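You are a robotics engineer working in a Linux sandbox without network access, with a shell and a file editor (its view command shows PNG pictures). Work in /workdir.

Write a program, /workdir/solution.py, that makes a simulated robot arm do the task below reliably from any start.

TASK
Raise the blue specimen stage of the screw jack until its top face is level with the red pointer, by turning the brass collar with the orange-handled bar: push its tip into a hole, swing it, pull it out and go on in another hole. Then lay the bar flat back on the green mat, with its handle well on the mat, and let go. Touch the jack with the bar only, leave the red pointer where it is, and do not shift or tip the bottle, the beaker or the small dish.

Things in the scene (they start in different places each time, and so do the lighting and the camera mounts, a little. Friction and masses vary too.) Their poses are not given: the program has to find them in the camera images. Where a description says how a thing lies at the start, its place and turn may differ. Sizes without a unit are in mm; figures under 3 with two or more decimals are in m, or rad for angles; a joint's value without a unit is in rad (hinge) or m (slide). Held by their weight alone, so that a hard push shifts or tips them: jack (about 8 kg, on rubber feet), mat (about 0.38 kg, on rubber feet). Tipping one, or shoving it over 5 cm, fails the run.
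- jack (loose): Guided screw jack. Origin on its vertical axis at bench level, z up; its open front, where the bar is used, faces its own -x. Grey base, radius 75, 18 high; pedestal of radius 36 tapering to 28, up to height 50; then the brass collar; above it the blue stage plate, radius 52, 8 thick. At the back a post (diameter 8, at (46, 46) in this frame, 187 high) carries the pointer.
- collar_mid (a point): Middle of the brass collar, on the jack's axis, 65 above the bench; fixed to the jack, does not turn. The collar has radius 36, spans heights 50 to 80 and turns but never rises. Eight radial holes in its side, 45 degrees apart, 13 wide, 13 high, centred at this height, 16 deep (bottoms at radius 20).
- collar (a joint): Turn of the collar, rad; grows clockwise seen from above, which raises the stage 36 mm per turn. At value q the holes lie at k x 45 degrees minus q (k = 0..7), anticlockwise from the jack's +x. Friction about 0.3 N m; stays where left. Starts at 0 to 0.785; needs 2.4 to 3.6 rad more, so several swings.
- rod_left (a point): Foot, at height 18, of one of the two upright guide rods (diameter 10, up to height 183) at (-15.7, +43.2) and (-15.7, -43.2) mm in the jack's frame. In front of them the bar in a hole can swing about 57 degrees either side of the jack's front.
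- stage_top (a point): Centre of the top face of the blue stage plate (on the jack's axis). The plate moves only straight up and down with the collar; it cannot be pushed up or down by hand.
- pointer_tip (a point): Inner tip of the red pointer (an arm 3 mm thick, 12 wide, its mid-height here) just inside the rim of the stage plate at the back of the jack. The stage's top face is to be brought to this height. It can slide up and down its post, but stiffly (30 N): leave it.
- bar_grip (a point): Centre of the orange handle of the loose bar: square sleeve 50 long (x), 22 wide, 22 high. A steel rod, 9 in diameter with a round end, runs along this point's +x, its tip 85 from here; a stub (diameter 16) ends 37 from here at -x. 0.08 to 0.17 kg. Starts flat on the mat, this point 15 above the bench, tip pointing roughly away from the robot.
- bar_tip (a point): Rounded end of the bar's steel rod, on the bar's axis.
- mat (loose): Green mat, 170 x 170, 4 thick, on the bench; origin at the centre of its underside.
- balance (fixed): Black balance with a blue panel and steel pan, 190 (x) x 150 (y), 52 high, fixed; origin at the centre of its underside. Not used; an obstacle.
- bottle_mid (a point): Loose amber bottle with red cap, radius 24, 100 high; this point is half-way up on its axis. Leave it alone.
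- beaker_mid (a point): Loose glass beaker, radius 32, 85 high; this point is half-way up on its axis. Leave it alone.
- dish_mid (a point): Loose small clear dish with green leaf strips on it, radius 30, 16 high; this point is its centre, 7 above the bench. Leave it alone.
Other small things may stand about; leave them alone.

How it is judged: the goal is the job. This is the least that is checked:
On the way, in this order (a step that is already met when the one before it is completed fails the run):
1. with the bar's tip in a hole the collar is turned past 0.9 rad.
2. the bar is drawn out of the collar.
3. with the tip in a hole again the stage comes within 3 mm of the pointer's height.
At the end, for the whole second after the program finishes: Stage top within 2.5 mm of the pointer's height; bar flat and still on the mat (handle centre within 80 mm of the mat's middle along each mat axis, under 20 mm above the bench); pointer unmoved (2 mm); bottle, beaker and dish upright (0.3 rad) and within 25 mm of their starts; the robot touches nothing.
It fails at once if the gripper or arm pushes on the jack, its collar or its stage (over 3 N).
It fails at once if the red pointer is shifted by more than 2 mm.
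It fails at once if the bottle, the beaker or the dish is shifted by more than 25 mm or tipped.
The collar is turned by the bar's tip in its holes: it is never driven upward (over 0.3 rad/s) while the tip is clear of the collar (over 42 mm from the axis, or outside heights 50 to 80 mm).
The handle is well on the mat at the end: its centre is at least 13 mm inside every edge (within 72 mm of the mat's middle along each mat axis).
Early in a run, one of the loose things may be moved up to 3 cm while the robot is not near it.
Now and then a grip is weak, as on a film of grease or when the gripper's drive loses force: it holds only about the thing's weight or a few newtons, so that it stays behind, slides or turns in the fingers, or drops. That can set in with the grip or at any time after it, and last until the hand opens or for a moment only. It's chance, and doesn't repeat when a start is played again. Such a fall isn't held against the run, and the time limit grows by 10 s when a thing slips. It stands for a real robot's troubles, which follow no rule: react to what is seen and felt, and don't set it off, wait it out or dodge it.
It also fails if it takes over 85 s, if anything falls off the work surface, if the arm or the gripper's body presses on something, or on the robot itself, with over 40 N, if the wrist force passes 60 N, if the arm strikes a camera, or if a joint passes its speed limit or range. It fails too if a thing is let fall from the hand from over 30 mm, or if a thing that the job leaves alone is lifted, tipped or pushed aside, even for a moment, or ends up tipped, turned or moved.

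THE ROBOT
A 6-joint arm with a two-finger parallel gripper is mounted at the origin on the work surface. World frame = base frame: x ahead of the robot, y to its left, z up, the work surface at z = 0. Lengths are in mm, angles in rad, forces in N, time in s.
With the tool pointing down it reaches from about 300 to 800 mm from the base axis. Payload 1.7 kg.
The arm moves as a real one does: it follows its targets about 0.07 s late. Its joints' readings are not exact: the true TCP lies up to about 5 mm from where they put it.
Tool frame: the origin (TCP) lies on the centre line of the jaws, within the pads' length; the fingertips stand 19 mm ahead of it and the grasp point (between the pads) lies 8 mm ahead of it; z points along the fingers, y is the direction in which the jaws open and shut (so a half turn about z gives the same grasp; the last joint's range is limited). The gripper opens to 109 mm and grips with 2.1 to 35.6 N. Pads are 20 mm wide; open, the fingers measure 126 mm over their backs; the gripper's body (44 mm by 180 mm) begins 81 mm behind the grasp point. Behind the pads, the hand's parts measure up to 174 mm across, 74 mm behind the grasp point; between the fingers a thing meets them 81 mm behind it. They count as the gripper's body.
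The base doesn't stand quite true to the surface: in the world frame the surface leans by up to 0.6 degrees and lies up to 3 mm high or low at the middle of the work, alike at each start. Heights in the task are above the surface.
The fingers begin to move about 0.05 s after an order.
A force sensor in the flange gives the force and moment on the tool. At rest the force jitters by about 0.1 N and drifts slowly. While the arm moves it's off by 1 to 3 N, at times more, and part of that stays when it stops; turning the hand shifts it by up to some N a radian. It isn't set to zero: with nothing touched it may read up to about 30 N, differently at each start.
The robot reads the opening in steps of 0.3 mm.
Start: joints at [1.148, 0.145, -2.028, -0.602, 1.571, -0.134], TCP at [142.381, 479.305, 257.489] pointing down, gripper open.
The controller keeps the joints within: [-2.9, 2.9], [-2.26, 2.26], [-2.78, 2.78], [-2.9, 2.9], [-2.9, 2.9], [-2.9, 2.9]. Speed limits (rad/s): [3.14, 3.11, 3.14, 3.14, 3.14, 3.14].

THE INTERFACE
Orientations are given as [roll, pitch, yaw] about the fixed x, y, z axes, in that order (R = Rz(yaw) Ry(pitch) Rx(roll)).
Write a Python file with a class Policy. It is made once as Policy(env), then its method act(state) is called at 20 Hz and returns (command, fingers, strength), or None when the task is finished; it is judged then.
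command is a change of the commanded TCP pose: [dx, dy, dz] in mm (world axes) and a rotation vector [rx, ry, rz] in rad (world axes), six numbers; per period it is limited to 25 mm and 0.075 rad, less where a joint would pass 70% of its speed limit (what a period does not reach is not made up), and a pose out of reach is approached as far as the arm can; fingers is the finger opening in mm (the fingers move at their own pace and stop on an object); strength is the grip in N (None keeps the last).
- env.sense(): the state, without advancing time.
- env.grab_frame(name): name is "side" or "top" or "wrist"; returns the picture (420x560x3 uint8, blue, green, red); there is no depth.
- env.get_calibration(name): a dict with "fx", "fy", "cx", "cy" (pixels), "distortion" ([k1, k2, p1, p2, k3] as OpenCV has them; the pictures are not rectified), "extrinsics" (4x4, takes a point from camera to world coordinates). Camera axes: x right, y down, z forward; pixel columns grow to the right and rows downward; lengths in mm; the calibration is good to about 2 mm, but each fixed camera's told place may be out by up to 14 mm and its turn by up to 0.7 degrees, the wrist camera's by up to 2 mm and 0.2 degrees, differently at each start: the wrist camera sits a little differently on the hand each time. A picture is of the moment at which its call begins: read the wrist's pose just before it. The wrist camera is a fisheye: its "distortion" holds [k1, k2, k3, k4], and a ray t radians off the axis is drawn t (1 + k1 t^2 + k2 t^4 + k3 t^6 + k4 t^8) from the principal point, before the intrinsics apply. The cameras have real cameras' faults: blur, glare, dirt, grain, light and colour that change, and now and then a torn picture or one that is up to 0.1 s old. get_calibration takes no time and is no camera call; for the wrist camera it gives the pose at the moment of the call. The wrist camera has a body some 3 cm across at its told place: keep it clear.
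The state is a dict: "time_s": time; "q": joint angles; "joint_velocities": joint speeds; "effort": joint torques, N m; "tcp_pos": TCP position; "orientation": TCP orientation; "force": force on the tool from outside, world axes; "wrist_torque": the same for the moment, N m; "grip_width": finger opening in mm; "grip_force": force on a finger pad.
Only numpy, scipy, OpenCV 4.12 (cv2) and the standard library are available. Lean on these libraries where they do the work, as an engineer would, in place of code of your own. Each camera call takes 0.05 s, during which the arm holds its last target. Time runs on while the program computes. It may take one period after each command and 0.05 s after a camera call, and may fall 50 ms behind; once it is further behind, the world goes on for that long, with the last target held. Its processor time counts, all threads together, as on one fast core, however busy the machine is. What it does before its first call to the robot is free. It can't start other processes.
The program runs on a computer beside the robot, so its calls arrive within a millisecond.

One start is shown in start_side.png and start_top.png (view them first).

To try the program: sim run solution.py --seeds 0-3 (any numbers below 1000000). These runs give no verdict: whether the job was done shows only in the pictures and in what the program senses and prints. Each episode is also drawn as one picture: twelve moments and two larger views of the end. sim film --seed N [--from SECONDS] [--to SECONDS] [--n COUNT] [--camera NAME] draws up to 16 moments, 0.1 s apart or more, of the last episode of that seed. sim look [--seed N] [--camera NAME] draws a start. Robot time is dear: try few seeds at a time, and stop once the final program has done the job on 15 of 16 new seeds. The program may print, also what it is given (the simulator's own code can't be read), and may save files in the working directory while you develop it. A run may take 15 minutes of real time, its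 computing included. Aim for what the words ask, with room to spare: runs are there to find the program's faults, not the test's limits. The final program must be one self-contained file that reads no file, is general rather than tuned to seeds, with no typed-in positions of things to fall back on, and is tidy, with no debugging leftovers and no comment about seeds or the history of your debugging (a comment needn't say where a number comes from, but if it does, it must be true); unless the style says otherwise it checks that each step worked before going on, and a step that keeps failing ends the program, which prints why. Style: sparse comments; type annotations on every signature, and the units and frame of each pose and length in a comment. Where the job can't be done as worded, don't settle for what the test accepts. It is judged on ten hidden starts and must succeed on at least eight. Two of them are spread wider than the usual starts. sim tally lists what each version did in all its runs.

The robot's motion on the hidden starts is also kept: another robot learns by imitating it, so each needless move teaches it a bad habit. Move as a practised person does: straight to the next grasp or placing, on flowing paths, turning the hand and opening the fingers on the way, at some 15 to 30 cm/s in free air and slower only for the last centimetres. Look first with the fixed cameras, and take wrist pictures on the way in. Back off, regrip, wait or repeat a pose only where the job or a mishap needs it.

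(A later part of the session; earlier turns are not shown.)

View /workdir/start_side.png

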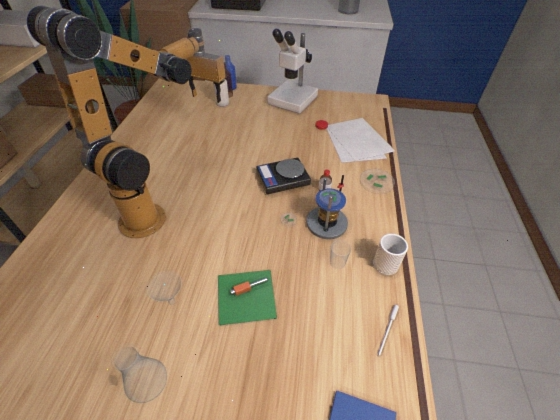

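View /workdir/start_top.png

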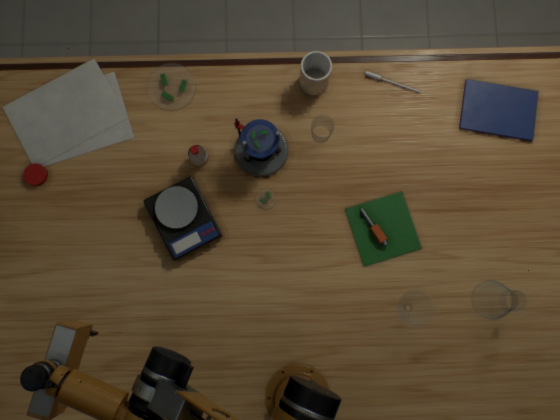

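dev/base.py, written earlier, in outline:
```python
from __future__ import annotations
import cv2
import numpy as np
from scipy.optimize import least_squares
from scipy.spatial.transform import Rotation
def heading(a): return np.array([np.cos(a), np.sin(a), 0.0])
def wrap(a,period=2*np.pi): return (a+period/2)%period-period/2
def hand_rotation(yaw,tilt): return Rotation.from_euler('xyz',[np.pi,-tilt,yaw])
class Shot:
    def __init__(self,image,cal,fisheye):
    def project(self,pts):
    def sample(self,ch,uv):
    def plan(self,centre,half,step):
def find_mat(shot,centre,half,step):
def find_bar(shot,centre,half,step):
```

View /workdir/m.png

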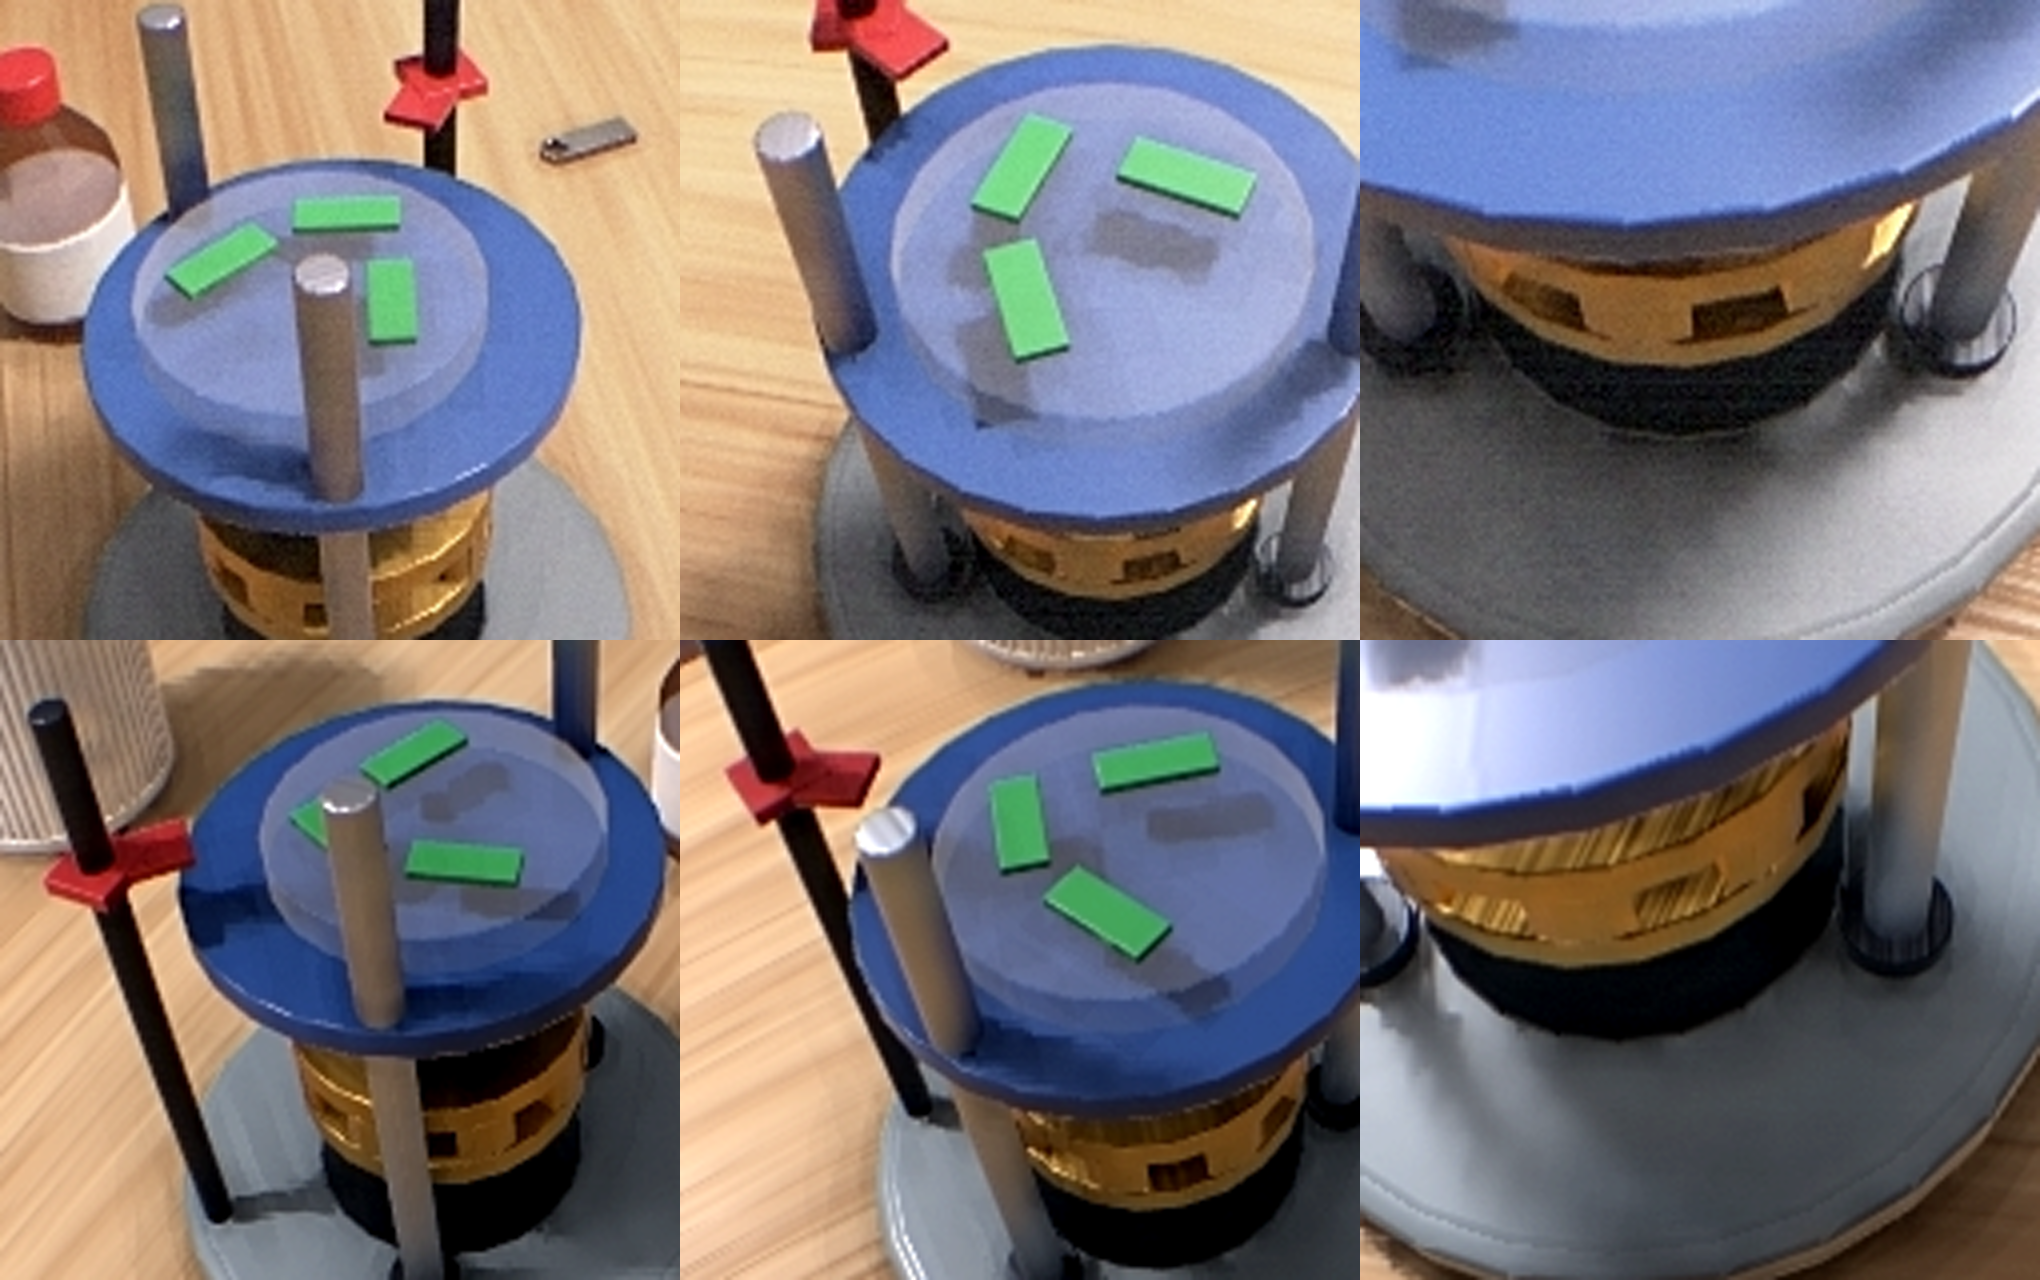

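```bash
cd /workdir; cat > dev/vis.py <<'E'
from base import *
UP=np.array([0,0,1.])
def circle(r,n):
    a=np.arange(n)*2*np.pi/n; nr=np.c_[np.cos(a),np.sin(a),0*a]; return r*nr,nr
def rectangle(l,w,step,inset=1.5):
    P=[];N=[]
    for k,(a,b) in enumerate([(l,w),(w,l)]*2):
        n=heading(k*np.pi/2); t=heading((k+1)*np.pi/2)
        s=np.linspace(-b/2+inset,b/2-inset,int(b/step)+1)
        P.append(n*a/2+s[:,None]*t); N.append(np.tile(n,(len(s),1)))
    return np.vstack(P),np.vstack(N)
def rz(a): c,s=np.cos(a),np.sin(a); return np.array([[c,-s,0],[s,c,0],[0,0,1]])
def prism(P,N,lo,hi,eye):
    near=((eye-P)*N).sum(1)>0
    return P+np.where(near,lo,hi)[:,None]*UP,np.cross(UP,N),near
def hidden(P,eye,cyls):
    h=np.zeros(len(P),bool); d=eye-P
    for (cx,cy,r,z0,z1) in cyls:
        t0=np.clip((z0-P[:,2])/d[:,2],0,1); t1=np.clip((z1-P[:,2])/d[:,2],0,1)
        o=np.array([cx,cy])-P[:,:2]
        t=np.clip((o*d[:,:2]).sum(1)/(d[:,:2]**2).sum(1),t0,t1)
        h|=(t1>t0)&(np.linalg.norm(o-t[:,None]*d[:,:2],axis=1)<r)
    return h
RODS=[(-15.7,43.2,5,18,183),(-15.7,-43.2,5,18,183),(46,46,4,18,187)]
PR=dict(plate=16,tip=47,base=74.6,stage=51.7,col=35.7)
def jack_edges(x,eye):
    # x: x y z yaw h p ; returns groups (P_local,T_local,channel,sign,lift index)
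    e=(eye-x[:3])@rz(x[3]); h,p=x[4:6]; G=[]
    fat=[(a,b,r+1.5,l,u) for a,b,r,l,u in RODS]; stage=(0,0,53.5,h-9,h+1); col=(0,0,37.5,18,80); ptr=(42,42,17,p-2,p+2); dish=(0,0,39,h,h+13)
    P,T,near=prism(*circle(PR['stage'],90),h-8,h,e); k=~hidden(P,e,fat+[ptr,dish]); G.append((P[k],T[k],'blue',4))
    P,T,near=prism(*circle(PR['base'],90),0,17,e); k=~hidden(P,e,fat+[stage,col]); G.append((P[k],T[k],'blue',-1))
    P,T,near=prism(*circle(PR['col'],72),50,50,e); k=near&~hidden(P,e,fat+[stage]); G.append((P[k],T[k],'light',-1))
    c=np.array([46,46,0.]); P1,N1=rectangle(PR['plate'],PR['plate'],2); P1=P1+c
    L=65-PR['tip']; P2,N2=rectangle(L,12,2); P2=(P2+[65-L/2,0,0])@rz(np.pi/4).T; N2=N2@rz(np.pi/4).T
    Q=P1@rz(np.pi/4); k1=~((Q[:,0]<65)&(np.abs(Q[:,1])<7.5)); k2=np.abs(P2-c)[:,:2].max(1)>PR['plate']/2+1
    P,T,near=prism(np.vstack([P1[k1],P2[k2]]),np.vstack([N1[k1],N2[k2]]),p-1.5,p+1.5,e); k=~hidden(P,e,fat); G.append((P[k],T[k],'red',5))
    for i,(a,b,r,l,u) in enumerate(RODS):
        c=np.array([a,b,0]); s=np.cross(UP,e-c); s/=np.linalg.norm(s); z=np.arange(28,u-2,5.)
        z=z[(np.abs(z-h+4)>8)&((i<2)|(np.abs(z-p)>10))]
        P=np.vstack([c+sg*r*s+z[:,None]*UP for sg in(1,-1)]); k=~hidden(P,e,[f for j,f in enumerate(fat) if j!=i]+[stage,col,ptr]); 
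        G.append((P[k],np.tile(UP,(k.sum(),1)),'any',-1))
    return G
def fit(shot,edges,x0,sigma,reaches,xp=None,dbg=None):
    x=x0.copy(); xp=x0 if xp is None else xp
    for reach in reaches:
        G=[g for g in edges(x,shot.eye) if len(g[0])]; R=rz(x[3]); A=[];b=[];W=[];cnt=[]
        for P,T,ch,lift in G:
            Pw=P@R.T+x[:3]
            q=shot.project(np.stack([Pw,Pw+T@R.T*.5,Pw+[.5,0,0],Pw+[0,.5,0],Pw+[0,0,.5]])); uv=q[0]; d=(q[1:]-uv)*2
            n=np.c_[-d[0,:,1],d[0,:,0]]; n/=np.linalg.norm(n,axis=1,keepdims=True)
            J=np.zeros((len(P),len(x))); J[:,:3]=(d[1:]*n).sum(2).T; J[:,3]=(J[:,:3]*np.cross(UP,Pw-x[:3])).sum(1)
            if lift>=0: J[:,lift]=J[:,2]
            s=np.arange(-reach-1,reach+1.1,.5); pts=uv[:,None]+s[None,:,None]*n[:,None]
            if ch=='any':
                g=np.sqrt(sum(np.gradient(shot.sample(c,pts),axis=1)**2 for c in(shot.light,shot.blue,shot.red)))
            else: g=-np.gradient(shot.sample(getattr(shot,ch),pts),axis=1)
            i=1+np.argmax((g*np.exp(-.5*(s/(1.2*reach))**2))[:,1:-1],1); r=np.arange(len(P)); a,m,c=g[r,i-1],g[r,i],g[r,i+1]
            off=s[i]+.25*np.clip((a-c)/np.minimum(a-2*m+c,-1e-6),-2,2)
            inside=((uv>3)&(uv<[556,325])).all(1)
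            ok=inside&(m>.012)&(np.abs(off)<reach+.3)
            if ok.any(): ok&=m>.3*np.percentile(m[ok],75)
            A.append(J[ok]); b.append(off[ok]); cnt.append(inside.sum())
            if dbg is not None and reach==reaches[-1]: dbg.append((uv[ok],uv[ok]+off[ok,None]*n[ok]))
        sizes=[len(k) for k in b]; A=np.vstack(A); b=np.concatenate(b); dx=np.zeros(len(x)); sc=max(.6,reach/4); w=np.ones(len(b))
        for it in range(8):
            H=(A.T*w)@A+np.diag(sigma**-2.); dx=np.linalg.solve(H,(A.T*w)@b+(xp-x)/sigma**2); res=b-A@dx; w=1/(1+(res/sc)**2)
        x=x+dx
    good=np.array([(np.abs(r)<1.2).sum() for r in np.split(res,np.cumsum(sizes)[:-1])])
    return x,np.sqrt(np.diag(np.linalg.inv(H))),good,np.array(cnt)
def unwrap(shot,x,z):
    a=np.radians(np.arange(0,360,1.)); N=np.c_[np.cos(a),np.sin(a),0*a]; e=(shot.eye-x[:3])@rz(x[3])
    P=35.8*N[None]+z[:,None,None]*UP; v=e-P; v[...,2]=0; facing=(v*N).sum(2)/np.linalg.norm(v,axis=2)
    vis=(facing>.45)&~hidden(P.reshape(-1,3),e,[(a,b,r+1.,l,u) for a,b,r,l,u in RODS]+[(0,0,53,x[4]-9,x[4])]).reshape(P.shape[:2])
    return shot.project(P@rz(x[3]).T+x[:3]),vis
E
cat > dev/t2.py <<'E'
import sys,pickle,time; sys.path.insert(0,'dev')
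from vis import *
np.set_printoptions(precision=2,suppress=True,linewidth=200)
out=[];U=[]
for f,k0,j0 in [('data/p2_1799215935.pkl',16,[682,-60]),('data/p2_1799215970.pkl',12,[650,-4])]:
    im=pickle.load(open(f,'rb'))[1]; x=None
    for k in range(k0,k0+8):
        t=time.time(); sh=Shot(im[k][4],im[k][3],True)
        if x is None:
            p,y,m,_=find_jack(sh,np.r_[j0,130.],120,2); x=np.r_[p[:2],0,y,130,148]; print(x)
        dbg=[]; x,sd,good,cnt=fit(sh,jack_edges,x,np.array([20,20,10,.2,10,10.] if k==k0 else [10,10,10,.1,2,2]),[14,10,6,4,2.5] if k==k0 else [8,4,2.5],dbg=dbg)
        print(k,x*[1,1,1,57.3,1,1],'gap %.2f'%(x[5]-x[4]),sd,good,cnt,'%.3f'%(time.time()-t))
        v=cv2.resize(cv2.convertScaleAbs(sh.image,alpha=1.5),None,fx=3,fy=3,interpolation=cv2.INTER_CUBIC)
        for a,b in dbg:
            for p,q in zip(a,b): cv2.circle(v,tuple(int(z) for z in p*3+1.5),1,(0,255,0),-1); cv2.circle(v,tuple(int(z) for z in q*3+1.5),1,(255,0,255),-1)
        if k-k0 in(0,2,6): out.append(v[:720,390:1110])
        uv,vis=unwrap(sh,x,np.arange(84,44,-.6)); u=cv2.remap(sh.image,uv.astype(np.float32),None,cv2.INTER_LINEAR); u[~vis]//=4; U.append(cv2.convertScaleAbs(u,alpha=2))
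cv2.imwrite('m.png',np.vstack([np.hstack(out[:3]),np.hstack(out[3:])]))
cv2.imwrite('z.png',cv2.resize(np.hstack([np.vstack(U[:8]),np.vstack(U[8:])]),None,fx=2.5,fy=2.5))
E
python3 dev/t2.py
```

View /workdir/m.png

View /workdir/z.png

```text
[680.   -84.     0.     0.23 130.   148.  ]
16 [681.69 -71.64  -8.75  12.12 128.68 146.57] gap 17.88 [0.1  0.43 0.76 0.   0.57 0.63] [53 46 20 28 19 40  5] [68 65 27 35 20 54  8] 0.156
17 [681.64 -73.53  -9.36  11.84 129.31 146.45] gap 17.13 [0.2  0.24 0.77 0.   0.61 0.76] [56 38 18 16 18 27  0] [72 60 21 20 18 50  0] 0.064
18 [682.24 -74.58 -12.17  12.22 130.33 147.46] gap 17.13 [0.24 0.12 0.77 0.01 0.63 0.72] [55 37 24 18 21 22  2] [65 57 27 27 35 40  2] 0.028
19 [681.7  -73.26  -8.96  13.11 129.18 147.46] gap 18.28 [0.16 0.28 0.74 0.   0.61 2.  ] [53 31 19  0 10 28  0] [67 60 26  0 11 50  0] 0.028
20 [680.94 -73.76  -8.51  14.68 127.84 147.46] gap 19.62 [0.13 0.2  0.57 0.   0.63 2.  ] [22 44 18  0  0 22  0] [43 55 20  0  0 49  0] 0.052
21 [680.82 -74.4   -7.83  13.58 127.25 147.46] gap 20.21 [0.1  0.15 0.46 0.   0.58 2.  ] [14 46 14  0  0 18  0] [33 52 14  0  0 38  0] 0.022
22 [680.25 -75.18  -7.17  12.97 127.97 147.46] gap 19.49 [0.16 0.12 0.55 0.02 0.57 2.  ] [ 9 39 22  0 10 18  0] [31 53 25  0 12 19  0] 0.019
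23 [681.17 -76.18  -9.    12.58 129.41 147.46] gap 18.05 [0.22 0.1  0.49 0.   0.41 2.  ] [11 27 18  0 26  0  9] [16 53 21  0 32  0 16] 0.019
[644.    12.     0.     0.03 130.   148.  ]
12 [652.96  -0.09 -11.31   5.02 129.99 147.54] gap 17.56 [0.29 0.3  0.75 0.   0.59 0.63] [41 38 20 29 37 18 24] [56 62 27 35 53 18 48] 0.064
13 [651.7    3.09 -10.05   4.66 128.45 147.99] gap 19.54 [0.25 0.09 0.64 0.   0.54 0.6 ] [38 47 26 30 42 22 24] [64 59 26 36 50 30 31] 0.020
14 [651.46   4.92  -9.57   6.37 128.68 147.67] gap 18.98 [0.25 0.12 0.76 0.01 0.64 0.74] [26 51 25 11 29 34  0] [59 59 29 16 32 44  0] 0.020
15 [652.28   7.55  -9.43   5.9  129.49 147.67] gap 18.17 [0.2  0.3  0.67 0.   0.5  2.  ] [46 51 18  0  4 48  0] [58 64 26  0  4 51  0] 0.022
16 [651.38   6.3   -8.21   5.6  132.99 147.67] gap 14.68 [0.16 0.24 0.6  0.   0.46 2.  ] [23 57 18  0  0 34  0] [33 60 25  0  0 41  0] 0.024
17 [651.     5.76  -7.77   5.7  134.39 147.67] gap 13.28 [0.13 0.18 0.51 0.   0.46 2.  ] [14 55 18  0  0 30  0] [16 55 24  0  0 35  0] 0.021
18 [650.8    4.68  -7.46   5.45 134.75 147.67] gap 12.91 [0.17 0.11 0.5  0.01 0.42 2.  ] [18 42 23  0 10 25  0] [25 55 29  0 14 28  0] 0.028
19 [650.64   3.95  -6.94   5.14 135.13 147.67] gap 12.53 [0.18 0.08 0.51 0.   0.41 2.  ] [19 38 24  0 22  2  4] [23 54 24  0 34  4  4] 0.030
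```

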